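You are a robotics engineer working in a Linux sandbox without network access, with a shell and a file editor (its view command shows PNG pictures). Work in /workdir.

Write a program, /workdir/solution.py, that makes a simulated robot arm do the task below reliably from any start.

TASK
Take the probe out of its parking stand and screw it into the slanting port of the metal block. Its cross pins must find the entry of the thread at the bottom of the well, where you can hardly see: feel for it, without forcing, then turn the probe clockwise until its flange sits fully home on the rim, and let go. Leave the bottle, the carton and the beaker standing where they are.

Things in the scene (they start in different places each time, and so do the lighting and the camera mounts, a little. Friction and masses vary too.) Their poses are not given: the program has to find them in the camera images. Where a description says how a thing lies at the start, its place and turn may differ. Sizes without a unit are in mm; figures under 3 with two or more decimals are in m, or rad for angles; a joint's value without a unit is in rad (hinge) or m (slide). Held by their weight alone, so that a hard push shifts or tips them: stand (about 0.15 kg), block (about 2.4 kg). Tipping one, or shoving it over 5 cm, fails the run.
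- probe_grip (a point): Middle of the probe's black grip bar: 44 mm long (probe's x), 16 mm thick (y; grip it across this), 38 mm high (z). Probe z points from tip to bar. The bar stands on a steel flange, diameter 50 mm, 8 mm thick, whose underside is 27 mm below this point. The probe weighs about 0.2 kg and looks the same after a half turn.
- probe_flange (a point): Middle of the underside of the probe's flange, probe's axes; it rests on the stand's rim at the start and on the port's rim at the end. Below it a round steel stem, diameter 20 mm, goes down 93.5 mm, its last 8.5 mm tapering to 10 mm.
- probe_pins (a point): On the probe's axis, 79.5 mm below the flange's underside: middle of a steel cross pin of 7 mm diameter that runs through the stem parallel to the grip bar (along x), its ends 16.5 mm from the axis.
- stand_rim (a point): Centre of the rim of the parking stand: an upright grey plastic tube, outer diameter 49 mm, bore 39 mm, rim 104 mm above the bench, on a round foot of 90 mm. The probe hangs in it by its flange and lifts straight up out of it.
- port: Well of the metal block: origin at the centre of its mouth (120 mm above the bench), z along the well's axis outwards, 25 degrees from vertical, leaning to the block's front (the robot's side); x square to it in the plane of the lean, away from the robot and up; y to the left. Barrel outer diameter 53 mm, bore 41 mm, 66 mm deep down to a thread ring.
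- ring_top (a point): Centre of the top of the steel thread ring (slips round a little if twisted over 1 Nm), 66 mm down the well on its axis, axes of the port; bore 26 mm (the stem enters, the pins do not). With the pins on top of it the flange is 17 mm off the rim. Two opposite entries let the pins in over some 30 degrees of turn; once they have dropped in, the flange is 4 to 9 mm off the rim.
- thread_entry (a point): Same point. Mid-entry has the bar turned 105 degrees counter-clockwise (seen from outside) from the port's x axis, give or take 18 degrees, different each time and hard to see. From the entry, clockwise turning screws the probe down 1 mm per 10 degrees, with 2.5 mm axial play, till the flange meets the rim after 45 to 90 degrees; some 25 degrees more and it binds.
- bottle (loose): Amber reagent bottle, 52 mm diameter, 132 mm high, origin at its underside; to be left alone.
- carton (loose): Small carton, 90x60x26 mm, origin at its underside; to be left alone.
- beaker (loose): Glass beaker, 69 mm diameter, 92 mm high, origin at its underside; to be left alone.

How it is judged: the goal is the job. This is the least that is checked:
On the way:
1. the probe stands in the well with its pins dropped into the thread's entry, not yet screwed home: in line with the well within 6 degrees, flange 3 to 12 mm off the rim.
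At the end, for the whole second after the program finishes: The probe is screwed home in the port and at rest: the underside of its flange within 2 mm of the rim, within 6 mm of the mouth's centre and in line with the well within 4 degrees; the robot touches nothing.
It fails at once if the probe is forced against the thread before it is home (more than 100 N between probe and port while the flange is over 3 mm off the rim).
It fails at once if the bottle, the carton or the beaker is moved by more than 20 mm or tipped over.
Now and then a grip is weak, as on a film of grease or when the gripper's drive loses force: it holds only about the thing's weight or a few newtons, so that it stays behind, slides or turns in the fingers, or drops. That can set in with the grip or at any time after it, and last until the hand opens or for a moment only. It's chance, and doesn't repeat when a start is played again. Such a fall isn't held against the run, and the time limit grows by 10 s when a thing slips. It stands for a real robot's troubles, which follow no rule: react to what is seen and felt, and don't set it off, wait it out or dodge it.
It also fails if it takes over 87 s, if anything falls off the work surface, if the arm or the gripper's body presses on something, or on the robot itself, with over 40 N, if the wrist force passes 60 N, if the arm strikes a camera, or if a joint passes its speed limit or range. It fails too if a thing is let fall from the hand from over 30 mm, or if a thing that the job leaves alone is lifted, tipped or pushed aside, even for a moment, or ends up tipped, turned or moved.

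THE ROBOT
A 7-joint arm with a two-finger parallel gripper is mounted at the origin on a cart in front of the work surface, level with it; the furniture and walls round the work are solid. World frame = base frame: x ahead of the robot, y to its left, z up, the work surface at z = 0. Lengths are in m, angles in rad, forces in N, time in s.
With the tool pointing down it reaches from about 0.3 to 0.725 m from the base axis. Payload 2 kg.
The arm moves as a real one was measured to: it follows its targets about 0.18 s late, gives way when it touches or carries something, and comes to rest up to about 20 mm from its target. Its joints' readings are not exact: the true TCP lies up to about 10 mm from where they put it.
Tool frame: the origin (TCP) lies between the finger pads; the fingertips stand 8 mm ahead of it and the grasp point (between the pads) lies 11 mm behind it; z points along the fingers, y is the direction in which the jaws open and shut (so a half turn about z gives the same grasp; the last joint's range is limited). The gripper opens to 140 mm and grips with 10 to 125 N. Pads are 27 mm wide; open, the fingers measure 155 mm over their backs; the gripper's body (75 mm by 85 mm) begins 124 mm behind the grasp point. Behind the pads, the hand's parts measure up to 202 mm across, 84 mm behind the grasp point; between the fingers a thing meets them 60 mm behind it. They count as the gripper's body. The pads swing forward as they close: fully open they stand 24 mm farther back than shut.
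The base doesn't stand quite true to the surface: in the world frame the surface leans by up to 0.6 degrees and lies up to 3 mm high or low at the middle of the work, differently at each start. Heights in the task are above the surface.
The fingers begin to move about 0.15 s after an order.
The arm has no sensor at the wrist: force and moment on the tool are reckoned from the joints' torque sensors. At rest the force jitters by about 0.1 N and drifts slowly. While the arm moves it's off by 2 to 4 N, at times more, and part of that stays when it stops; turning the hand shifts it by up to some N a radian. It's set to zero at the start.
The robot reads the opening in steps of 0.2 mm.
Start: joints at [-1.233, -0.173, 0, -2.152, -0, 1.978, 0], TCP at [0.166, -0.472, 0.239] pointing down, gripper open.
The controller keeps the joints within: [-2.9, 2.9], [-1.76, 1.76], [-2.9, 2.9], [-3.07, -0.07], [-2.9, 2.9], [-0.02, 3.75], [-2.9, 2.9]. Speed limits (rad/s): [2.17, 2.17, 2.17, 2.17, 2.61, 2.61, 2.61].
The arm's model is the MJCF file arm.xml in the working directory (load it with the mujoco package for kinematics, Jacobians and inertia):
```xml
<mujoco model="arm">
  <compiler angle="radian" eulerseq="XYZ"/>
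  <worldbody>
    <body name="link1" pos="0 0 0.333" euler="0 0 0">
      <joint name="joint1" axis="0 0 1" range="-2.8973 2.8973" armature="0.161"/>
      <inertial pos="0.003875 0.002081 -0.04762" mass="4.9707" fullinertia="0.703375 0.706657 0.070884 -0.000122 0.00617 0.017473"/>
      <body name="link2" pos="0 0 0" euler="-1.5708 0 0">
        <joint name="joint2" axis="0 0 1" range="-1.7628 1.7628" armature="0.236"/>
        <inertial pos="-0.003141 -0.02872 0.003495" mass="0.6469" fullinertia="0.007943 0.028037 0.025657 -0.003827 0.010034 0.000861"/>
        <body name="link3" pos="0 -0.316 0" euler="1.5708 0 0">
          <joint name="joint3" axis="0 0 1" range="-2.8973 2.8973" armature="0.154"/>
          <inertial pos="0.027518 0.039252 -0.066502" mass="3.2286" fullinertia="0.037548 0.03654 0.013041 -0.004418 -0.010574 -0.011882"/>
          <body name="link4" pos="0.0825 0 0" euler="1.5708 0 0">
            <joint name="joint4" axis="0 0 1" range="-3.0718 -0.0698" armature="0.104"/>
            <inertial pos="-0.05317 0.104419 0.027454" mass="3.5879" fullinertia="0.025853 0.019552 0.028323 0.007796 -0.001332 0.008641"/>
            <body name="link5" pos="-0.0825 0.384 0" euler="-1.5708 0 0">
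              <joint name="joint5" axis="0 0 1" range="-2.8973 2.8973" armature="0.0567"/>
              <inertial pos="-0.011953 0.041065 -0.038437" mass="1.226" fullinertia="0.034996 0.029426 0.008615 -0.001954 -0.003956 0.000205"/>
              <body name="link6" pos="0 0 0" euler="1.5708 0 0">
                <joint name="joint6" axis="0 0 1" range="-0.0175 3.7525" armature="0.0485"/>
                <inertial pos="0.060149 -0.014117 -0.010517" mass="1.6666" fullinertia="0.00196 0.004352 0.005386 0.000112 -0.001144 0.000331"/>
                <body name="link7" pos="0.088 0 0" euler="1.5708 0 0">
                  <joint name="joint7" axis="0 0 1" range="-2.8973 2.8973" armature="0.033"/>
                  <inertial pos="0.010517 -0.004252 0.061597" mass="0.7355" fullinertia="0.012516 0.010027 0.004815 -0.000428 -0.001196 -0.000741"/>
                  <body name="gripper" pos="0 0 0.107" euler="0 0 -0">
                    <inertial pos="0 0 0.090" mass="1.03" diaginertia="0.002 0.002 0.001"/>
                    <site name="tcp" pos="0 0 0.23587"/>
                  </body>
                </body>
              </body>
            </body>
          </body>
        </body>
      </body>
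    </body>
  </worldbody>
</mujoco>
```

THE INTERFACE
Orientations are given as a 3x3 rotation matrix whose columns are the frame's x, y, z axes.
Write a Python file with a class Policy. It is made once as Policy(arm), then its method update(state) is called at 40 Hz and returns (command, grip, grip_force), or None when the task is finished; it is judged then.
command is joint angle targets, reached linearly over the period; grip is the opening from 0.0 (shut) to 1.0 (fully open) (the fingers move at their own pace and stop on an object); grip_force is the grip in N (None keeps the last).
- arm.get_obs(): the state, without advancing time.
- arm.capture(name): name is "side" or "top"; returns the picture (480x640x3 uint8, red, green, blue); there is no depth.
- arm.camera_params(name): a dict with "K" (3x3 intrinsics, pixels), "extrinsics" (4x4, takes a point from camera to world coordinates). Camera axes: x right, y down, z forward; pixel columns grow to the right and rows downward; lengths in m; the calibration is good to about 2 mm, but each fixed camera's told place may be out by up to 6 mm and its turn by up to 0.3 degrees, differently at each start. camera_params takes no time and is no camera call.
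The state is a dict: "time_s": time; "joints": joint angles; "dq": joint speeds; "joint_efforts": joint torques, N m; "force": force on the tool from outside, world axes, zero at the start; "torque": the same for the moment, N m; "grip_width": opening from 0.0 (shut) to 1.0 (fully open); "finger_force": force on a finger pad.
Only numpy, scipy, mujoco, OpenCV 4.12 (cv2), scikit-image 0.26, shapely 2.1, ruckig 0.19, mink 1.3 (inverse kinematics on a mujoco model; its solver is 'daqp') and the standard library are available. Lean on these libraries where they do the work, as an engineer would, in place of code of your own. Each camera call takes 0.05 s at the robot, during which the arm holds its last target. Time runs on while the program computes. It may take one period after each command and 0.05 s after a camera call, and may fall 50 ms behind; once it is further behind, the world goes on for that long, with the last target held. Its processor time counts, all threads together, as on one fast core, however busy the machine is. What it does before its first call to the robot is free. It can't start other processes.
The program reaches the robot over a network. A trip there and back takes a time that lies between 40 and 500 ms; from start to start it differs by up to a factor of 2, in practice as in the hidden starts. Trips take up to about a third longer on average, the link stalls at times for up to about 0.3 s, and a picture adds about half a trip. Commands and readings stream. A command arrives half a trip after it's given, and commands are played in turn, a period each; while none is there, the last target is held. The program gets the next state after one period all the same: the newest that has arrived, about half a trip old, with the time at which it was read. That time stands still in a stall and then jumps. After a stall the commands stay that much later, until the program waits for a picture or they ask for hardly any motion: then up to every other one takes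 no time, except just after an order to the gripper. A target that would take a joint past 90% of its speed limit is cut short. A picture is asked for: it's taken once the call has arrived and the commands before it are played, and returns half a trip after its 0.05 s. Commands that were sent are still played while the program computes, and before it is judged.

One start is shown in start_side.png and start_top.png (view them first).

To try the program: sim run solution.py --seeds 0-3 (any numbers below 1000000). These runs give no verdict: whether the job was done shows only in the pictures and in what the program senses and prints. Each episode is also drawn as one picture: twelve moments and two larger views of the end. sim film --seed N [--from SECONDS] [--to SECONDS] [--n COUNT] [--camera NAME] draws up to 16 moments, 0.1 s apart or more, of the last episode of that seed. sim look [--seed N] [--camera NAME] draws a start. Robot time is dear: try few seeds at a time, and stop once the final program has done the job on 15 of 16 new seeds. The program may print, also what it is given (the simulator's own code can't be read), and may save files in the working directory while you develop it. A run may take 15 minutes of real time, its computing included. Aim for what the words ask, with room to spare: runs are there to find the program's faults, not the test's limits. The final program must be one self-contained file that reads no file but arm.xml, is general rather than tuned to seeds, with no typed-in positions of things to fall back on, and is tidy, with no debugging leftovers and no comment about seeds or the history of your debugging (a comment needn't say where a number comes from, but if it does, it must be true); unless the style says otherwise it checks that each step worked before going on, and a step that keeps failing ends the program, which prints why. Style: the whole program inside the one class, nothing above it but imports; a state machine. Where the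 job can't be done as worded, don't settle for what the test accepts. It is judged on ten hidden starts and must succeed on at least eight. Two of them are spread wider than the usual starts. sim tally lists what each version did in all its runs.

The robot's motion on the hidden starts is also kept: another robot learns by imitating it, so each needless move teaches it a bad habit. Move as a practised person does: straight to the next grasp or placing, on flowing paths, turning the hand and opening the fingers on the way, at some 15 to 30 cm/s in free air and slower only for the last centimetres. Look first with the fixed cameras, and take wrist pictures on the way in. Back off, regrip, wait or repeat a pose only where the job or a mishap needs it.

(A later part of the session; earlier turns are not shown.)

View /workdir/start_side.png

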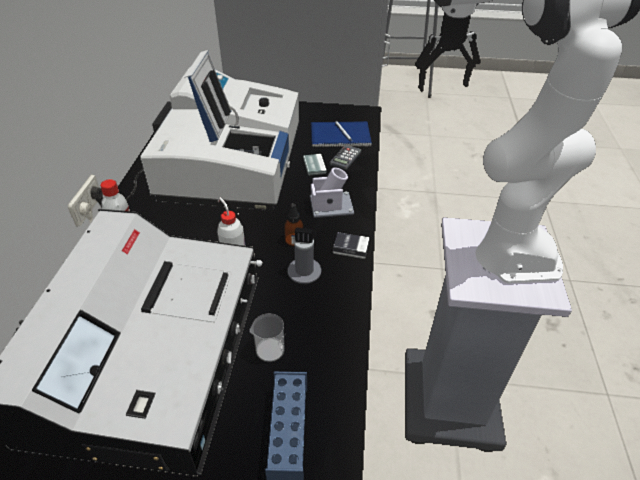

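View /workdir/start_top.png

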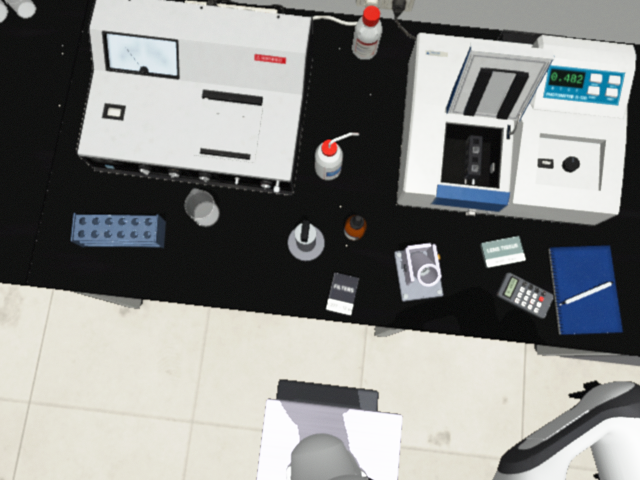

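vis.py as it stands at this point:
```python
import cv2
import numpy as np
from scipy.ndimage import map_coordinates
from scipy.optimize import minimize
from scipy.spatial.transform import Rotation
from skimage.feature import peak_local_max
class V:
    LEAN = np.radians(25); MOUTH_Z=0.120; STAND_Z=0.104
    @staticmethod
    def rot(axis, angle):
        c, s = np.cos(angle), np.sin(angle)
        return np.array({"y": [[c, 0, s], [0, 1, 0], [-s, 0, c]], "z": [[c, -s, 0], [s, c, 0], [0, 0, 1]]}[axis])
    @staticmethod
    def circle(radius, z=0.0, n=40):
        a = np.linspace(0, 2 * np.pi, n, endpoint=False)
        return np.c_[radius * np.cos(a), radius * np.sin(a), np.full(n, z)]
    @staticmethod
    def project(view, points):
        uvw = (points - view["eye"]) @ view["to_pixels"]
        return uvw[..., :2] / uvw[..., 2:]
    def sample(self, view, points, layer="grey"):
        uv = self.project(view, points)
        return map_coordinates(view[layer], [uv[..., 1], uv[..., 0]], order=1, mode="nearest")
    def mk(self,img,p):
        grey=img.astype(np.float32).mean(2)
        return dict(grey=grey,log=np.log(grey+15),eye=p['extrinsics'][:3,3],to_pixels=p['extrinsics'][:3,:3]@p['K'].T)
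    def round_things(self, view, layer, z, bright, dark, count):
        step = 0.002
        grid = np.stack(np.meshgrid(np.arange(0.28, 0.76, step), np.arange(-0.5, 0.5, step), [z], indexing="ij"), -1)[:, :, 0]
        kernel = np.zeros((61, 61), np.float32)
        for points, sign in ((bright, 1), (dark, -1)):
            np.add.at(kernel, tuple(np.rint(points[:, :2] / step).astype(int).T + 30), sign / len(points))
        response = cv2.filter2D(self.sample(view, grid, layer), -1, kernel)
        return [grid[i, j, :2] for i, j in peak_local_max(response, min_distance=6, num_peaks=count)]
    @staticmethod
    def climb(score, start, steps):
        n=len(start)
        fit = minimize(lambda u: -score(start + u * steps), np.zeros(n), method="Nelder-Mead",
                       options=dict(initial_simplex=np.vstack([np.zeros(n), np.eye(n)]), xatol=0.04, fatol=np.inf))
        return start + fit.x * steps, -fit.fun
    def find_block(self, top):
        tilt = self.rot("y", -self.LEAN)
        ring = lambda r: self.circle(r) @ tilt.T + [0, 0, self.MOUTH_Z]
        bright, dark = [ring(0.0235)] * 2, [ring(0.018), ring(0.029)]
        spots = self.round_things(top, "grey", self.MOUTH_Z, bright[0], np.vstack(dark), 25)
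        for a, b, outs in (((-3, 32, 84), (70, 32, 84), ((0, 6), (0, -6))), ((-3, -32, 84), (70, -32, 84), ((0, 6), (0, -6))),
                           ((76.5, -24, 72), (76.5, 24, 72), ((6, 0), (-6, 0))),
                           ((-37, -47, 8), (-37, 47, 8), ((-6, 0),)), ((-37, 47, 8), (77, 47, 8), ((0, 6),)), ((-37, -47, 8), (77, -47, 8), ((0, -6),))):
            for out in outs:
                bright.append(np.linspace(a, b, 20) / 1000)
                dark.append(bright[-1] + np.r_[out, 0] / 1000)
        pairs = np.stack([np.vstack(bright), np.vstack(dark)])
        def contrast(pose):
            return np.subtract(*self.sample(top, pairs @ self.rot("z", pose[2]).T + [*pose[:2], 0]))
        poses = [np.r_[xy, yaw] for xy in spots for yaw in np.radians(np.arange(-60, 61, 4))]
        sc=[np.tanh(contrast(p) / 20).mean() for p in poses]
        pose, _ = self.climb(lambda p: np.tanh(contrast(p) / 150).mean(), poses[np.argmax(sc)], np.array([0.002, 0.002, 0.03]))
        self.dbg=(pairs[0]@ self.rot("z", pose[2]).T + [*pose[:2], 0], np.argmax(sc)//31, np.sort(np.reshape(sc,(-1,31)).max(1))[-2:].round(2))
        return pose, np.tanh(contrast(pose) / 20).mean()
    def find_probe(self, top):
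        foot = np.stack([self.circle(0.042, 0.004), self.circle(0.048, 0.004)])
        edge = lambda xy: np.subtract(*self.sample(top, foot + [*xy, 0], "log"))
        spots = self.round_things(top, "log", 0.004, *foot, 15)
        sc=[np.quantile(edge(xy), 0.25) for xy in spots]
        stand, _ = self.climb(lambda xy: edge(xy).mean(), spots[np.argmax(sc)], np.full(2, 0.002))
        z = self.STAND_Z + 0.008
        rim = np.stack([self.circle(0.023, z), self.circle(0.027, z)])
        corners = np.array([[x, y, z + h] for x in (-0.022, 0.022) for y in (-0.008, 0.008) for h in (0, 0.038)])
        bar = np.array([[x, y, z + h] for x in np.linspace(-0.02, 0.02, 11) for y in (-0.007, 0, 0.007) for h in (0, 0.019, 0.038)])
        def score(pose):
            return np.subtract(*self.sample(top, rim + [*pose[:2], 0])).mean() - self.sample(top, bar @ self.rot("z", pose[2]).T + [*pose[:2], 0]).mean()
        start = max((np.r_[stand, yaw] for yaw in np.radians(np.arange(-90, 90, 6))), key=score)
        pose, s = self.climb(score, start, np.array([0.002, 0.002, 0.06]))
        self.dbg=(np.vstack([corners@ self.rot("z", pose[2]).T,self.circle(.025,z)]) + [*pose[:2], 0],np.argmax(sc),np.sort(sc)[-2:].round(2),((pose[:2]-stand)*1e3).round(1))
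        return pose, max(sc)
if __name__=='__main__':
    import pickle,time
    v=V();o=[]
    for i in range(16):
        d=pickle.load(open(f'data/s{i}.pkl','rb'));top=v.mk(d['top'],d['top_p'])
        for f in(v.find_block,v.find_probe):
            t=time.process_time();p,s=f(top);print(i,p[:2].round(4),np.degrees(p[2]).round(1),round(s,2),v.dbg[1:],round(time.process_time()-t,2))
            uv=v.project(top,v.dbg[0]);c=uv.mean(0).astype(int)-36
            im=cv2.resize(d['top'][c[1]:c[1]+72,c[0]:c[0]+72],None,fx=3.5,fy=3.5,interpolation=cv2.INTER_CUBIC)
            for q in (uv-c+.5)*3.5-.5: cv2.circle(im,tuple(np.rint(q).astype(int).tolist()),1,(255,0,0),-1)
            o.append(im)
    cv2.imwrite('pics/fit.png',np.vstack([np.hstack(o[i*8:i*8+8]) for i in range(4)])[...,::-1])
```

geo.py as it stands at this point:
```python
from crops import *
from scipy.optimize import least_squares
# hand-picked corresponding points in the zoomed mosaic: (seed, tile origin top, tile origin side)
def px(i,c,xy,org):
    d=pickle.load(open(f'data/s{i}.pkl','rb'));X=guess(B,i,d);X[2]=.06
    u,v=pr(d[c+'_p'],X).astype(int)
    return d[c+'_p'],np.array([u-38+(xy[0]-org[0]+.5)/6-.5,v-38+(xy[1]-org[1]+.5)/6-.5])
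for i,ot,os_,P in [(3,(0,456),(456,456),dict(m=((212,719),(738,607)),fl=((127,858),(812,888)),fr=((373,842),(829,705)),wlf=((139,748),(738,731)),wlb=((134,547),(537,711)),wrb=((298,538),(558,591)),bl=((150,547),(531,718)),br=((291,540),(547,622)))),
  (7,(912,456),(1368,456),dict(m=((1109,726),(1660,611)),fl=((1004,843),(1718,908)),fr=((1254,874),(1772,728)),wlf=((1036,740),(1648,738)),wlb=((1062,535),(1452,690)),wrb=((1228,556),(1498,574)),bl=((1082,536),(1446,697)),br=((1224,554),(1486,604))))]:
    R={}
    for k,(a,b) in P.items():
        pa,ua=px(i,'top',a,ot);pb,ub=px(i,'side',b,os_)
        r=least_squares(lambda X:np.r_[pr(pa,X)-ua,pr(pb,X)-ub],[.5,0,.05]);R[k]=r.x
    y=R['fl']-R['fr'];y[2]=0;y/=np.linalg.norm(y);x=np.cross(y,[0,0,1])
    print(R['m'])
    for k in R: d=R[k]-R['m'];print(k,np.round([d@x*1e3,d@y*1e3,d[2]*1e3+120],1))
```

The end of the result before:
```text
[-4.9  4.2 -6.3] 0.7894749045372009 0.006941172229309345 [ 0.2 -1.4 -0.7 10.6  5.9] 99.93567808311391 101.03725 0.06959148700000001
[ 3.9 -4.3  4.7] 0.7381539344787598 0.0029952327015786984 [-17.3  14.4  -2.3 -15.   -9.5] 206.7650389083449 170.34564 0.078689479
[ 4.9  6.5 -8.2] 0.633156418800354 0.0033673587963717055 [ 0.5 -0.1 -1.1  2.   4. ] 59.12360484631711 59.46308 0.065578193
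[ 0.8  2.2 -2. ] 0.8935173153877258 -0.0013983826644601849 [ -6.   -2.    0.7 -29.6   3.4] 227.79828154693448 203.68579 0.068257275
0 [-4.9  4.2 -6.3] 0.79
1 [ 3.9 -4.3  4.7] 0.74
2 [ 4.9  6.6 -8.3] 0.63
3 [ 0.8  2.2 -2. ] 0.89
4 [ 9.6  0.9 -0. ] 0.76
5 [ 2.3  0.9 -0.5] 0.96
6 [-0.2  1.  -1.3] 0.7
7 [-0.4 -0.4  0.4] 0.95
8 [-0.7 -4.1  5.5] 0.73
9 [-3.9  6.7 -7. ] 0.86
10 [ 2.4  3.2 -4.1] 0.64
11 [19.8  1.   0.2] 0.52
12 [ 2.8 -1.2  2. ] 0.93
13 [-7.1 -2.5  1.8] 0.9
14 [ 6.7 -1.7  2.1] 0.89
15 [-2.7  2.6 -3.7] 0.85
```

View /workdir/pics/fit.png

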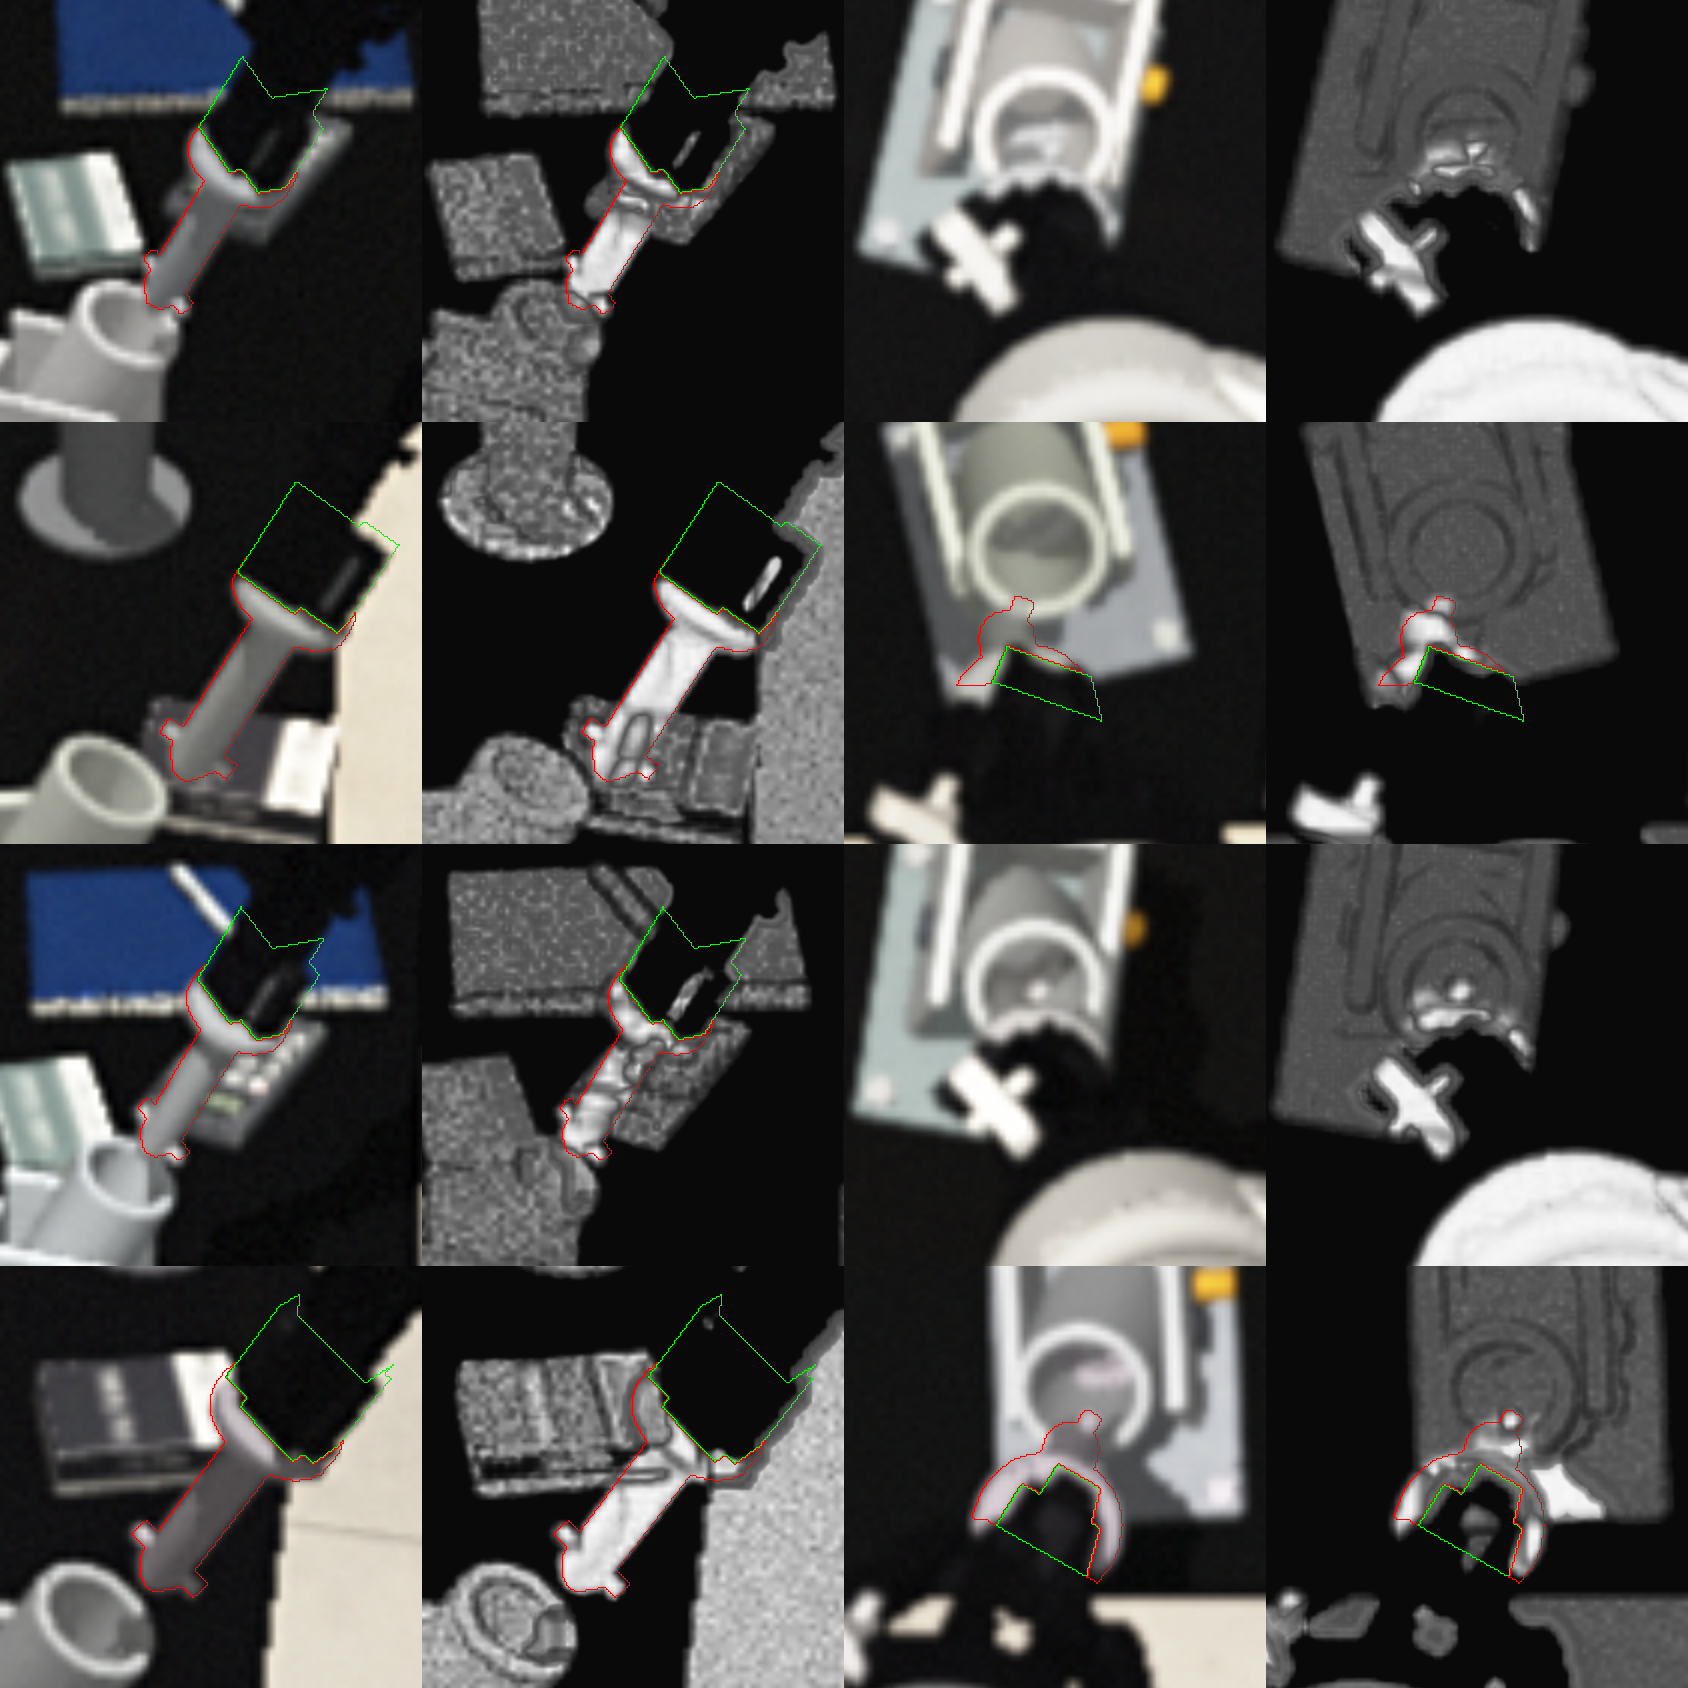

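```bash
cd /workdir; cat > solution.py <<'E'
from collections import Counter, deque

import cv2
import mink
import mujoco
import numpy as np
from scipy.ndimage import map_coordinates
from scipy.optimize import minimize
from scipy.spatial.transform import Rotation
from skimage.feature import peak_local_max


class Policy:
    """Takes the probe from its stand and screws it into the block's port.

    A state machine: survey -> grasp -> carry -> aim -> insert -> find_entry -> screw -> release,
    with further states for mishaps. Each state is a generator that yields once per control
    period and returns the next state.

    The states steer `pose`, the wanted pose of the probe in the hand: the place of its flange,
    its lean and its turn (both in the block's axes), and how it sits between the fingers
    (shift along the bar, pitch about the jaws' axis).
    """

    DT = 0.025
    LEAN, TURN, SHIFT, PITCH = 3, 4, 5, 6  # entries of a pose after its place

    PORT_LEAN = np.radians(25)
    MOUTH_Z = 0.120
    STAND_Z = 0.104
    CARRY_Z = 0.260  # flange height at which the tip clears the bottle and the block
    PINS = 0.0795  # from the flange down to the pins
    HOLD = 0.016  # from the flange up to the TCP when the fingertips stand on it

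    # A gap is the flange's height over the port's rim, along the well.
    AIM_GAP = 0.122
    RING_GAP = 0.017
    PRESS = 0.011  # target's lead over the probe that makes the soft arm press lightly
    THREAD = np.radians(10) / 0.001  # turn per depth
    FIRST_TURN = np.radians(146)  # just short of the earliest possible entry
    LAST_TURN = np.radians(62)  # just past the latest possible entry

    OPEN, LOOSE, SHUT = 0.44, 0.16, 0.0
    GRIP_FORCE = 80.0

    # Approximate model of the arm's compliance, for cancelling friction and sag.
    JOINT_STIFFNESS = np.diag([40, 30, 50, 25, 35, 25, 10])
    WRIST_STIFFNESS = np.diag([500, 500, 500, 15, 15, 15])
    FRICTION = np.array([0.6, 0.58, 0.72, 0.72, 0.58, 0.85, 0.42])
    SAG, PROBE_WEIGHT = 2.5, 2.3
    FLIP = np.diag([1.0, -1.0, -1.0])  # between the tool's axes and the probe's

    def __init__(self, arm):
        cv2.setNumThreads(1)
        self.arm = arm
        self.model = mujoco.MjModel.from_xml_path("arm.xml")
        self.data = mujoco.MjData(self.model)
        self.ik = mink.Configuration(self.model)
        self.tool_task = mink.FrameTask("tcp", "site", 1.0, 0.5, lm_damping=1.0)
        self.posture_task = mink.PostureTask(self.model, [0, 0, 0.004, 0, 0, 0, 0.001])
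        self.posture_task.set_target(np.zeros(7))
        self.limits = [mink.ConfigurationLimit(self.model, gain=0.2, min_distance_from_limits=0.06)]
        self.grip = 1.0
        self.load = 0.0
        self.contact = None  # None in free air, else "touch" or "well"
        self.trim = np.zeros(6)
        self.sliding = np.zeros(7)
        self.wanted = deque(maxlen=80)
        self.gaps = deque(maxlen=80)
        self.visits = Counter()
        self.running = self.survey()

    def update(self, state):
        self.obs = state
        while True:
            try:
                next(self.running)
                return self.command(), self.grip, self.GRIP_FORCE
            except StopIteration as ended:
                if not self.enter(ended.value):
                    return None

    def enter(self, state):
        """Starts the next state; False if there is none or it has been tried too often."""
        if state is None:
            return False
        self.visits[state.__name__] += 1
        if self.visits[state.__name__] > 5:
            print(f"Giving up: step '{state.__name__}' keeps failing.")
            return False
        self.running = state()
        return True

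    # ------------------------------------------------------------------ states

    def survey(self):
        """Finds the block and the probe, and brings the two cameras into agreement at the port."""
        started = self.obs["time_s"]
        self.eye_shift = {"side": np.zeros(3), "top": np.zeros(3)}
        self.background = side, top = self.look("side"), self.look("top")
        picture_time = (self.arm.get_obs()["time_s"] - started) / 2
        self.lag = int(np.clip((picture_time + 0.18) / self.DT, 8, 50))
        block, probe = self.find_block(top), self.find_probe(top)
        if block is None or probe is None:
            print("Cannot see the block." if block is None else "Cannot see the probe.")
            return self.survey
        self.yaw = block[2]
        self.port = self.rot("z", self.yaw) @ self.rot("y", -self.PORT_LEAN)
        mismatch = self.camera_mismatch(side, block)
        halfway = mismatch * [0.5, 0.5, 0]
        self.eye_shift = {"side": halfway - mismatch, "top": halfway}
        side["eye"] += self.eye_shift["side"]
        top["eye"] += self.eye_shift["top"]
        self.seen_mouth = np.r_[block[:2], self.MOUTH_Z] + halfway
        self.mouth = self.seen_mouth.copy()  # as the joint readings have it
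        self.parked = probe + halfway
        self.half_turn = self.choose_half_turn()

        self.ik.update(self.obs["joints"])
        tcp, axes = self.hand()
        turn = np.arctan2(axes[1, 0], axes[0, 0]) - self.yaw
        self.pose = np.r_[tcp - self.HOLD * axes[:, 2], 0, turn, 0, 0]
        yield
        return self.grasp

    def grasp(self):
        """Straddles the bar, lands the fingertips on the flange and grips."""
        self.grip, self.load, self.contact = self.OPEN, 0.0, None
        for _ in self.move((self.over_stand(0.205), 0.28), (self.over_stand(0.155), 0.14),
                           (self.over_stand(self.STAND_Z - 0.012), 0.055)):
            if self.pose[2] < self.STAND_Z + 0.022:
                self.grip, self.contact = self.LOOSE, "touch"
            yield
        if not (yield from self.close()):
            print("No firm grip on the bar.")
            return self.regrip_parked if self.holding() else self.look_again
        self.height_error = self.probe()[0][2] - self.STAND_Z
        if abs(self.height_error) > 0.02:
            print("The fingers did not reach the flange.")
            return self.look_again
        return self.carry

    def carry(self):
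        """Lifts the probe out and brings it in line with the well, its tip short of the mouth."""
        self.load = self.PROBE_WEIGHT
        turn = self.FIRST_TURN + self.half_turn
        for _ in self.move((self.over_stand(self.CARRY_Z), 0.2), (self.in_line(0.155, turn), 0.26),
                           (self.in_line(self.AIM_GAP, turn), 0.1)):
            if self.pose[2] > self.CARRY_Z - 0.02:
                self.contact = None
            if not self.holding():
                print("The probe slipped out of the hand.")
                return self.look_again
            yield
        return self.aim

    def aim(self):
        """Sights the held probe against the port."""
        yield from self.wait(0.2)
        views = self.look("top"), self.look("side")
        self.obs = self.arm.get_obs()
        self.wanted.clear()
        tcp, axes = self.hand()
        nominal = tcp - self.HOLD * axes[:, 2] - [0, 0, self.height_error]
        fit = self.find_held_probe(views[::-1], nominal, axes)
        if not self.holding():
            print("The probe slipped out of the hand.")
            return self.look_again
        if fit is None:
            print("Cannot see the probe in the hand.")
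            return self.aim
        offset, shift, pitch = fit[:3], fit[3], fit[4]
        seen_pins = nominal + offset - self.PINS * (axes @ self.rot("y", pitch))[:, 2]
        self.seat = np.array([np.clip(shift, -0.018, 0.018), pitch if abs(pitch) > 0.06 else 0.0])
        flange, probe_axes = self.probe(self.seat)
        self.mouth = self.seen_mouth + flange - self.PINS * probe_axes[:, 2] - seen_pins
        return self.insert

    def insert(self):
        """Lowers the probe down the well until its pins rest on the thread ring."""
        lined_up = self.in_line(0.104, self.FIRST_TURN + self.half_turn)
        lined_up[self.SHIFT:] = self.seat
        bottom = lined_up.copy()
        bottom[:3] = self.mouth + (self.RING_GAP - self.PRESS) * self.port[:, 2]
        free = self.obs["force"] @ self.port[:, 2]
        for _ in self.move((lined_up, 0.04), (bottom, 0.035), blend=0.4):
            self.contact = "well" if self.gap() < 0.03 else None
            if self.obs["force"] @ self.port[:, 2] - free > 8 and self.gap() > 0.024:
                break
            yield
        yield from self.press_until_still()
        if self.gap() > self.RING_GAP + 0.007:
            print(f"The probe caught {self.gap() * 1000:.0f} mm above home.")
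            return self.work_in
        return self.find_entry

    def work_in(self):
        """Circles a probe that has caught on an edge, pressing lightly, until it goes on."""
        caught, centre = self.gap(), self.mouth.copy()
        self.contact = "touch"
        for t in np.arange(0, 4, self.DT):
            circling = min(0.008 * t, 0.014) * (self.port[:, :2] @ [np.cos(3.5 * t), np.sin(3.5 * t)])
            self.pose[:3] = centre + circling + self.gap(self.pose[:3]) * self.port[:, 2]
            self.press(0.008)
            yield
            if self.gap() < caught - 0.005:
                break
        else:
            return self.back_out
        yield from self.move((self.in_line(max(caught - 0.02, 0.006), self.pose[self.TURN]), 0.03), blend=0.3)
        yield from self.press_until_still()
        return self.work_in if self.gap() > self.RING_GAP + 0.007 else self.find_entry

    def find_entry(self):
        """Turns clockwise under light pressure until the pins drop."""
        self.contact = "well"
        self.mouth += (self.gap() - self.RING_GAP) * self.port[:, 2]
        self.turn_rate = 0.0
        last = self.LAST_TURN + self.half_turn
        for _ in self.wait(5):
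            if self.gap() < self.RING_GAP - 0.005:
                return self.screw
            self.turn_towards(last, 0.55)
            self.press(self.PRESS + 0.002)
            yield
        print("The pins did not find the thread's entry.")
        return self.back_out

    def screw(self):
        """Follows the thread down and stops between the flange meeting the rim and binding."""
        goal = self.turn() - np.radians(60)
        meets = deque(maxlen=15)
        for _ in self.wait(8):
            if 0.002 < self.gap() < 0.008:
                meets.append(self.turn() - self.gap() * self.THREAD)
                goal = np.median(meets) - np.radians(14)
            self.turn_towards(goal, 0.7)
            self.press(self.PRESS)
            yield
            if self.turn() < goal + 0.03:
                break
        if self.gap() > 0.0015:
            print(f"The flange stopped {self.gap() * 1000:.1f} mm above the rim.")
            return self.screw
        return self.release

    def release(self):
        """Lets go and withdraws along the well's axis."""
        self.contact, self.grip, self.load = "touch", self.OPEN, 0.0
        yield from self.wait(0.15)
        yield from self.move((self.in_line(0.075, self.pose[self.TURN]), 0.15))
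        yield from self.wait(0.2)
        print("The probe is screwed home.")

    def back_out(self):
        """Draws the probe out of the well for a new sighting."""
        self.contact = "touch"
        yield from self.move((self.in_line(0.11, self.pose[self.TURN]), 0.06),
                             (self.in_line(self.AIM_GAP, self.FIRST_TURN + self.half_turn), 0.06))
        self.contact = None
        return self.aim

    def regrip_parked(self):
        self.grip = self.OPEN
        yield from self.wait(0.6)
        yield from self.close()
        self.height_error = self.probe()[0][2] - self.STAND_Z
        return self.carry

    def look_again(self):
        yield from self.wait(1)

    # ------------------------------------------------------------------ pieces of states

    def wait(self, seconds):
        yield from range(round(seconds / self.DT))

    def move(self, *legs, blend=0.6):
        """Runs through (pose, speed) legs, with the start, corners and end rounded off."""
        poses = np.array([self.pose] + [pose for pose, _ in legs])
        spans = [max(np.linalg.norm(step[:3]) / speed, np.abs(step[3:]).max() / 1.4, self.DT)
                 for step, (_, speed) in zip(np.diff(poses, axis=0), legs)]
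        knots = np.cumsum([0] + spans)
        window = np.hanning(round(blend / self.DT) + 2)[1:-1]
        times = np.arange(2 - len(window), knots[-1] / self.DT + len(window)) * self.DT
        path = [np.convolve(np.interp(times, knots, entry), window / window.sum(), "valid")
                for entry in poses.T]
        for self.pose in np.transpose(path):
            yield

    def close(self):
        """Shuts the fingers; True once they grip the bar firmly."""
        self.grip = self.SHUT
        for _ in self.wait(self.lag * self.DT + 0.7):
            yield
            if self.holding() and self.firm():
                return True
        return False

    def press(self, lead):
        """Eases the target along the well to `lead` below the probe."""
        error = self.gap() - lead - self.gap(self.pose[:3])
        self.pose[:3] += np.clip(6 * error, -0.04, 0.06) * self.DT * self.port[:, 2]

    def press_until_still(self):
        mark, since = self.gap(), self.obs["time_s"]
        for _ in self.wait(6):
            self.contact = "well" if self.gap() < 0.03 else "touch"
            if abs(self.gap() - mark) > 0.0005:
                mark, since = self.gap(), self.obs["time_s"]
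            still = self.obs["time_s"] - since
            lead = self.gap() - self.gap(self.pose[:3])
            if still > (0.2 if self.gap() < 0.024 else 0.7) and lead > 0.8 * self.PRESS:
                return
            if lead < self.PRESS or still > 0.1:
                self.press(self.PRESS)
            yield

    def turn_towards(self, goal, speed):
        left = goal - self.pose[self.TURN]
        rate = np.sign(left) * min(speed, np.sqrt(2 * abs(left)), abs(left) / 0.1)
        self.turn_rate += np.clip(rate - self.turn_rate, -2.5 * self.DT, 2.5 * self.DT)
        self.pose[self.TURN] += self.turn_rate * self.DT

    def over_stand(self, height):
        return np.r_[self.parked[:2], height, 0, self.parked[2] - self.yaw, 0, 0]

    def in_line(self, gap, turn):
        return np.r_[self.mouth + gap * self.port[:, 2], self.PORT_LEAN, turn, self.pose[self.SHIFT:]]

    # ------------------------------------------------------------------ what the robot feels

    def hand(self):
        """The TCP and the hand's axes, flipped to match the probe's."""
        self.data.qpos[:] = self.obs["joints"]
        mujoco.mj_kinematics(self.model, self.data)
        site = self.data.site("tcp")
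        return site.xpos.copy(), site.xmat.reshape(3, 3) @ self.FLIP

    def probe(self, seat=None):
        """The held probe's flange and axes."""
        shift, pitch = self.pose[self.SHIFT:] if seat is None else seat
        tcp, axes = self.hand()
        return tcp - axes @ [shift, 0, self.HOLD], axes @ self.rot("y", pitch)

    def gap(self, flange=None):
        return ((self.probe()[0] if flange is None else flange) - self.mouth) @ self.port[:, 2]

    def turn(self):
        bar = self.axes(self.pose).T @ self.probe()[1][:, 0]
        return self.pose[self.TURN] + np.arctan2(bar[1], bar[0])

    def holding(self):
        return 0.06 < self.obs["grip_width"] < 0.15

    def firm(self):
        return self.obs["finger_force"] > 0.6 * self.GRIP_FORCE

    # ------------------------------------------------------------------ arm control

    @staticmethod
    def rot(axis, angle):
        c, s = np.cos(angle), np.sin(angle)
        return np.array([[c, 0, s], [0, 1, 0], [-s, 0, c]] if axis == "y" else
                        [[c, -s, 0], [s, c, 0], [0, 0, 1]])

    def axes(self, pose):
        return self.rot("z", self.yaw) @ self.rot("y", -pose[self.LEAN]) @ self.rot("z", pose[self.TURN])

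    def solve(self, tcp, axes, rounds):
        self.tool_task.set_target(
            mink.SE3.from_rotation_and_translation(mink.SO3.from_matrix(axes @ self.FLIP), tcp))
        for _ in range(rounds):
            step = mink.solve_ik(self.ik, [self.tool_task, self.posture_task], 1.0, "daqp",
                                 damping=1e-4, limits=self.limits)
            self.ik.integrate_inplace(step / max(1.0, np.abs(step).max() / 0.022), 1.0)
        return self.ik.q

    def choose_half_turn(self):
        """Of the thread's two entries, picks the one that leaves the last joint more room."""
        self.ik.update(np.array([np.arctan2(self.mouth[1], self.mouth[0]), -0.3, 0, -2.6, 0, 2.6, 0]))
        wrist = self.solve(self.mouth + 0.07 * self.port[:, 2], self.port, 120)[6]
        return 0.0 if self.FIRST_TURN - wrist < np.pi + wrist else -np.pi

    def track(self):
        """Integrates the tracking error into the trim; in the well, yields sideways instead."""
        axes = self.axes(self.pose)
        self.wanted.append((self.pose[:3] - self.PINS * axes[:, 2], axes))
        flange, real = self.probe()
        due = [self.wanted[max(-age, -len(self.wanted))] for age in range(self.lag - 5, self.lag + 6)]
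        places, turns = map(np.array, zip(*due))
        errors = np.c_[places - (flange - self.PINS * real[:, 2]),
                       Rotation.from_matrix(turns @ real.T).as_rotvec()]
        weights = np.repeat([1, 0.1], 3)
        error = errors[np.argmin(np.linalg.norm(errors * weights, axis=1))]
        pace = np.linalg.norm((errors[0] - errors[-1]) * weights) / (10 * self.DT)
        step = error * self.DT * (20 / max(self.lag, 16)) / (1 + (pace / 0.07) ** 4)
        if self.contact is None:
            self.trim += step
        elif self.contact == "well":
            across = self.port[:, :2] @ self.port[:, :2].T
            self.trim[3:] += across @ step[3:]
            self.mouth -= across @ step[:3]
            self.pose[:3] -= across @ step[:3]
        self.trim = np.clip(self.trim, -np.repeat([0.02, 0.06], 3), np.repeat([0.02, 0.06], 3))

    def command(self):
        """Joint targets for the wanted pose, offset against friction and sag."""
        self.track()
        pins, axes = self.wanted[-1]
        axes = Rotation.from_rotvec(self.trim[3:]).as_matrix() @ axes
        hand = axes @ self.rot("y", -self.pose[self.PITCH])
        flange = pins + self.trim[:3] + self.PINS * axes[:, 2]
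        before = self.ik.q
        joints = self.solve(flange + hand @ [self.pose[self.SHIFT], 0, self.HOLD], hand, 2)
        self.sliding = np.clip(self.sliding + (joints - before) / 0.004, -1, 1)

        body = self.model.body("gripper").id
        wrist, carried = np.zeros((6, 7)), np.zeros((3, 7))
        mujoco.mj_jacBody(self.model, self.ik.data, wrist[:3], wrist[3:], body)
        mujoco.mj_jac(self.model, self.ik.data, carried, None, flange, body)
        stiffness = wrist.T @ self.WRIST_STIFFNESS @ wrist + self.JOINT_STIFFNESS
        torque = self.sliding * self.FRICTION + self.SAG * wrist[2] + self.load * carried[2]
        return joints + np.linalg.solve(stiffness, torque)

    # ------------------------------------------------------------------ vision

    def look(self, name):
        colour = self.arm.capture(name).astype(np.float32)
        camera = self.arm.camera_params(name)
        placing = np.asarray(camera["extrinsics"])
        grey = colour.mean(axis=2)
        return {"colour": colour, "grey": grey, "log": np.log(grey + 15),
                "eye": placing[:3, 3] + self.eye_shift[name],
                "to_pixels": placing[:3, :3] @ np.transpose(camera["K"])}

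    @staticmethod
    def project(view, points):
        scaled = (points - view["eye"]) @ view["to_pixels"]
        return scaled[..., :2] / scaled[..., 2:]

    def sample(self, view, points, layer="grey"):
        pixels = self.project(view, points)
        return map_coordinates(view[layer], [pixels[..., 1], pixels[..., 0]], order=1, mode="nearest")

    def placed(self, points, pose):
        """Model points put on the bench at (x, y, yaw)."""
        return points @ self.rot("z", pose[2]).T + [pose[0], pose[1], 0]

    @staticmethod
    def circle(radius, z=0.0, count=40):
        angles = np.linspace(0, 2 * np.pi, count, endpoint=False)
        return np.c_[radius * np.cos(angles), radius * np.sin(angles), np.full(count, z)]

    @staticmethod
    def corners(*levels):
        """The corners of centred rectangles, each given as (half length, half width, height)."""
        return np.array([[i * x, j * y, z] for x, y, z in levels for i in (-1, 1) for j in (-1, 1)])

    @staticmethod
    def climb(score, start, steps):
        """The maximum of `score` near `start`."""
        simplex = np.vstack([np.zeros(len(start)), np.eye(len(start))])
        fit = minimize(lambda u: -score(start + u * steps), simplex[0], method="Nelder-Mead",
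                       options={"initial_simplex": simplex, "xatol": 0.04, "fatol": np.inf})
        return start + fit.x * steps

    def round_spots(self, view, layer, bright, dark):
        """Places in the arm's reach where a round pattern of bright and dark points fits best."""
        step, half = 0.002, 30
        grid = np.stack(np.meshgrid(np.arange(0.26, 0.76, step), np.arange(-0.56, 0.56, step),
                                    bright[:, 2].mean(), indexing="ij"), axis=-1)[:, :, 0]
        kernel = np.zeros((2 * half + 1, 2 * half + 1), np.float32)
        for points, sign in ((bright, 1), (dark, -1)):
            np.add.at(kernel, tuple(np.rint(points[:, :2] / step).astype(int).T + half), sign / len(points))
        response = cv2.filter2D(self.sample(view, grid, layer), -1, kernel)
        return [grid[i, j, :2] for i, j in peak_local_max(response, min_distance=6, num_peaks=30)]

    def block_edges(self):
        """Pairs of bright and dark points on the block: rim first, then wall tops and base plate."""
        def ring(radius):
            return self.circle(radius) @ self.rot("y", -self.PORT_LEAN).T + [0, 0, self.MOUTH_Z]

        bright, dark = [ring(0.0235)] * 2, [ring(0.018), ring(0.029)]
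        lines_mm = (((-3, 32, 84), (70, 32, 84), ((0, 6), (0, -6))),
                    ((-3, -32, 84), (70, -32, 84), ((0, 6), (0, -6))),
                    ((76.5, -24, 72), (76.5, 24, 72), ((6, 0), (-6, 0))),
                    ((-37, -47, 8), (-37, 47, 8), ((-6, 0),)),
                    ((-37, 47, 8), (77, 47, 8), ((0, 6),)),
                    ((-37, -47, 8), (77, -47, 8), ((0, -6),)))
        for start, end, sides in lines_mm:
            for side in sides:
                bright.append(np.linspace(start, end, 20) / 1000)
                dark.append(bright[-1] + np.r_[side, 0] / 1000)
        return np.stack([np.vstack(bright), np.vstack(dark)])

    def find_block(self, top):
        """(x, y) of the port's mouth and the block's yaw, or None."""
        edges = self.block_edges()

        def score(pose, scale=20):
            return np.tanh(np.subtract(*self.sample(top, self.placed(edges, pose))) / scale).mean()

        start = max((np.r_[spot, yaw] for spot in self.round_spots(top, "grey", *edges[:, :80])
                     for yaw in np.radians(np.arange(-60, 61, 4))), key=score)
        pose = self.climb(lambda pose: score(pose, 150), start, [0.002, 0.002, 0.03])
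        return pose if score(pose) > 0.55 else None

    def camera_mismatch(self, side, block):
        """How far from the top camera's block the side camera sees it, across its line of sight."""
        edges = self.placed(self.block_edges(), block)
        across = np.linalg.svd([edges[0, 0] - side["eye"]])[2][1:]

        def score(shift, pairs=edges):
            return np.tanh(np.subtract(*self.sample(side, pairs + shift @ across)) / 40).mean()

        span = np.arange(-0.026, 0.027, 0.002)
        start = max((np.array([a, b]) for a in span for b in span), key=score)
        return self.climb(lambda shift: score(shift) + score(shift, edges[:, :80]), start, 0.001) @ across

    def find_probe(self, top):
        """(x, y, yaw) of the probe hanging in its stand, or None."""
        foot = np.stack([self.circle(0.042, 0.004), self.circle(0.048, 0.004)])

        def foot_edge(spot):
            return np.subtract(*self.sample(top, foot + np.r_[spot, 0], "log"))

        spot = max(self.round_spots(top, "log", *foot), key=lambda spot: np.quantile(foot_edge(spot), 0.25))
        stand = self.climb(lambda spot: foot_edge(spot).mean(), spot, 0.002)
        if np.quantile(foot_edge(stand), 0.25) < 0.35:
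            return None

        z = self.STAND_Z + 0.008
        rim = np.stack([self.circle(0.023, z), self.circle(0.027, z)])
        face = np.vstack([self.circle(r, z, int(r * 3000)) for r in np.arange(0.003, 0.022, 0.002)])
        bar = self.corners((0.022, 0.008, z), (0.022, 0.008, z + 0.038))
        centre = self.climb(lambda spot: np.subtract(*self.sample(top, rim + np.r_[spot, 0])).mean(), stand, 0.002)
        face += np.r_[centre, 0]
        pixels, shades = self.project(top, face), self.sample(top, face, "log")

        def match(yaw):
            outline = cv2.convexHull(np.float32(self.project(top, self.placed(bar, np.r_[centre, yaw]))))
            depth = [cv2.pointPolygonTest(outline, pixel, True) for pixel in pixels]
            return -np.corrcoef(np.tanh(depth), shades)[0, 1]

        yaw = max(np.radians(np.arange(-90, 90, 1.5)), key=match)
        self.dbg = match(yaw), centre - stand
        return np.r_[centre, yaw] if match(yaw) > 0.65 else None

    def held_probe_evidence(self, view, background, point, zoom):
        """The corner of a patch round `point`, and how much each pixel speaks for steel and for black."""
        half = 60
        centre = np.rint(self.project(view, point))
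        now, before = (cv2.resize(cv2.getRectSubPix(v["colour"], (2 * half + 1,) * 2, tuple(centre)),
                                  None, fx=zoom, fy=zoom) for v in (view, background))
        change = np.linalg.norm(now - before, axis=2)
        change /= np.maximum(cv2.dilate(change, np.ones((9, 9))), 35)
        shadow = np.clip((now * before).sum(2) / ((before ** 2).sum(2) + 1), 0.45, 1)[..., None]
        change *= 0.5 + 0.5 * np.clip(np.linalg.norm(now - shadow * before, axis=2) / 8, 0, 1)
        grey = now.mean(axis=2)
        light = np.clip((grey - 25) / np.maximum(cv2.dilate(grey, np.ones((7, 7))) - 50, 25), 0, 1)
        return centre - half - 0.5, light * (change + 0.4) - 0.7, 0.3 - light

    def find_held_probe(self, views, flange, axes):
        """The flange's offset from where it is expected, and the probe's shift and pitch; or None."""
        zoom, hidden, steel, black = 3, 0, 1, 2
        ring = self.circle
        pin = ring(0.0035, 0, 8)[:, [2, 0, 1]] - [0, 0, self.PINS]
        probe_parts = [(steel, np.vstack([ring(0.01, 0, 16), ring(0.01, -0.085, 16), ring(0.005, -0.0935, 8)])),
                       (steel, np.vstack([pin + [0.0165, 0, 0], pin - [0.0165, 0, 0]])),
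                       (steel, np.vstack([ring(0.025, 0, 24), ring(0.025, 0.008, 24)])),
                       (black, self.corners((0.022, 0.008, 0.008), (0.022, 0.008, 0.046)))]
        hand_parts = [(black, self.corners((0.0135, 0.014, 0.008), (0.0135, 0.014, 0.07))),
                      (hidden, self.corners((0.014, 0.02, 0.065), (0.012, 0.06, 0.115), (0.03, 0.04, 0.16)))]
        evidence = [self.held_probe_evidence(view, background, flange - 0.03 * axes[:, 2], zoom)
                    for view, background in zip(views, self.background)]

        def score(fit):
            origin, tilted = flange + fit[:3], axes @ self.rot("y", fit[4])
            parts = ([(kind, points @ tilted.T + origin) for kind, points in probe_parts] +
                     [(kind, (points + [fit[3], 0, 0]) @ axes.T + origin) for kind, points in hand_parts])
            total = -4 * np.log1p((fit[2] / 0.003) ** 2) - 4 * np.log1p((fit[4] / 0.02) ** 2)
            self.drawn = []
            for view, (corner, is_steel, is_black) in zip(views, evidence):
                drawing = np.zeros(is_steel.shape, np.uint8)
                for kind, points in parts:
                    pixels = (self.project(view, points) - corner) * zoom - 0.5
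                    cv2.fillConvexPoly(drawing, cv2.convexHull(np.int32(pixels * 16)), kind, shift=4)
                total += (is_steel[drawing == steel].sum() + is_black[drawing == black].sum()) / zoom ** 2
                self.drawn.append((view, corner, drawing, total))
            return total

        span = np.arange(-0.03, 0.031, 0.006)
        fit = max((np.array([x, y, 0, 0, 0]) for x in span for y in span), key=score)
        for size in (0.004, 0.002):
            fit = self.climb(score, fit, size * np.array([1, 1, 1, 1, 10]))
        return fit if score(fit) > 0 else None
E
cat > devtail.py <<'E'


import pickle, hashlib
_P = Policy
class Policy(_P):
    def __init__(s, arm):
        super().__init__(arm); s.log=[]; s.name='survey'; s.pics=[]; s.fits=[]
        s.id=hashlib.md5(np.array(arm.camera_params('top')['extrinsics']).tobytes()).hexdigest()[:6]; print('ID',s.id); s.line=[]; s.weak=False
    def enter(s, st):
        s.name=st.__name__ if st else 'end'; s.line.append(f"{s.name}@{s.obs['time_s']:.1f}")
        if s.name=='find_entry': s.line.append(f'(ring {s.gap()*1e3:.1f})')
        if s.name=='release': s.line.append(f"(gap {s.gap()*1e3:.1f} turn {np.degrees(s.turn()-s.half_turn):.0f} tilt {np.degrees(np.arccos(s.probe()[1][:,2]@s.port[:,2])):.1f} lat {((s.mouth-s.m0)@s.port*1e3).round(1)[:2]})")
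        if s.name=='insert': s.m0=s.mouth.copy()
        return super().enter(st)
    def look(s,n):
        v=super().look(n); s.pics.append((n,s.name,v['colour'].astype(np.uint8),v['eye'],v['to_pixels'])); return v
    def find_held_probe(s,*a):
        f=super().find_held_probe(*a); s.fits.append((len(s.pics),a[1:],f)); s.line.append(f'(fit {None if f is None else (f*1e3).round(0)} h {s.height_error*1e3:.0f} lag {s.lag})'); return f
    def update(s, st):
        r=super().update(st)
        if r is not None:
            f,A=s.probe(); m=getattr(s,'m0',s.mouth)
            w=s.grip==0 and s.name not in('grasp',) and st['finger_force']<50
            if w!=s.weak: s.weak=w; s.line.append(f"<{'WEAK' if w else 'ok'} {st['time_s']:.1f}>")
            s.log.append(dict(t=st['time_s'],name=s.name,gap=s.gap(),rgap=s.gap(s.pose[:3]),turn=s.turn()-s.half_turn,rturn=s.pose[4]-s.half_turn,pins=(f-s.PINS*A[:,2]-m)@s.port,tilt=A[:,2]@s.port,F=st['force']@s.port,T=st['torque']@s.port,w=st['grip_width'],ff=st['finger_force'],q=st['joints'],trim=s.trim.copy(),f=f,pose=s.pose.copy(),e7=st['joint_efforts'][6]))
        if r is None or (st['time_s']>84 and s.line):
            print(' '.join(s.line)); s.line=[]; pickle.dump((s.log,s.pics,s.fits),open(f'data/r_{s.id}.pkl','wb'))
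        return r
E
cat > go.sh <<'E'
cat solution.py devtail.py > dev.py; sim run dev.py --seeds $1 > run.log 2>&1; cat run.log >> all.log
python - <<'P'
import re,os
t=open('run.log').read()
for s,h in re.findall(r'seed (\d+):.*?ID (\w+)',t,re.S):
    if os.path.exists(f'data/r_{h}.pkl'): os.rename(f'data/r_{h}.pkl',f'data/r{s}.pkl')
t=re.sub(r'\n  peaks \(.*?\):','',t);t=re.sub(r'  printed:\n    ID \w+\n','',t)
print(t)
P
E
cat > show.py <<'E'
import pickle,sys,numpy as np
np.set_printoptions(precision=2,suppress=True,linewidth=200)
log=pickle.load(open(f'data/r{sys.argv[1]}.pkl','rb'))[0];a,b,n=map(float,sys.argv[2:5])
for l in [l for l in log if a<=l['t']<=b][::int(n)]:
    print(f"{l['t']:.2f} {l['name'][:7]} g {l['gap']*1e3:.1f}/{l['rgap']*1e3:.0f} a {np.degrees(l['turn']):.0f}/{np.degrees(l['rturn']):.0f} p",(l['pins'][:2]*1e3).round(1),'tl',np.degrees(l['tilt'][:2]).round(1),'F',l['F'].round(0),f"T {l['T'][2]:.2f} w {l['w']*140:.1f} {l['ff']:.0f}",*([(l['f']*1e3).round()] if len(sys.argv)>5 else []))
E
cat > tv.py <<'E'
from solution import *
import pickle
class A:
    def capture(s,n):return d[n]
    def camera_params(s,n):return d[n+'_p']
p=Policy(A());p.eye_shift=dict(side=0,top=0)
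for i in range(16):
    d=pickle.load(open(f'data/s{i}.pkl','rb'));t=p.look('top');b=p.find_block(t);pr=p.find_probe(t)
    print(i,(p.camera_mismatch(p.look('side'),b)*1e3).round(1),np.degrees(pr[2]).round(1),round(p.dbg[0],2),(p.dbg[1]*1e3).round(1))
E
python tv.py; sh go.sh 0-2; python show.py 1 10 40 6
```

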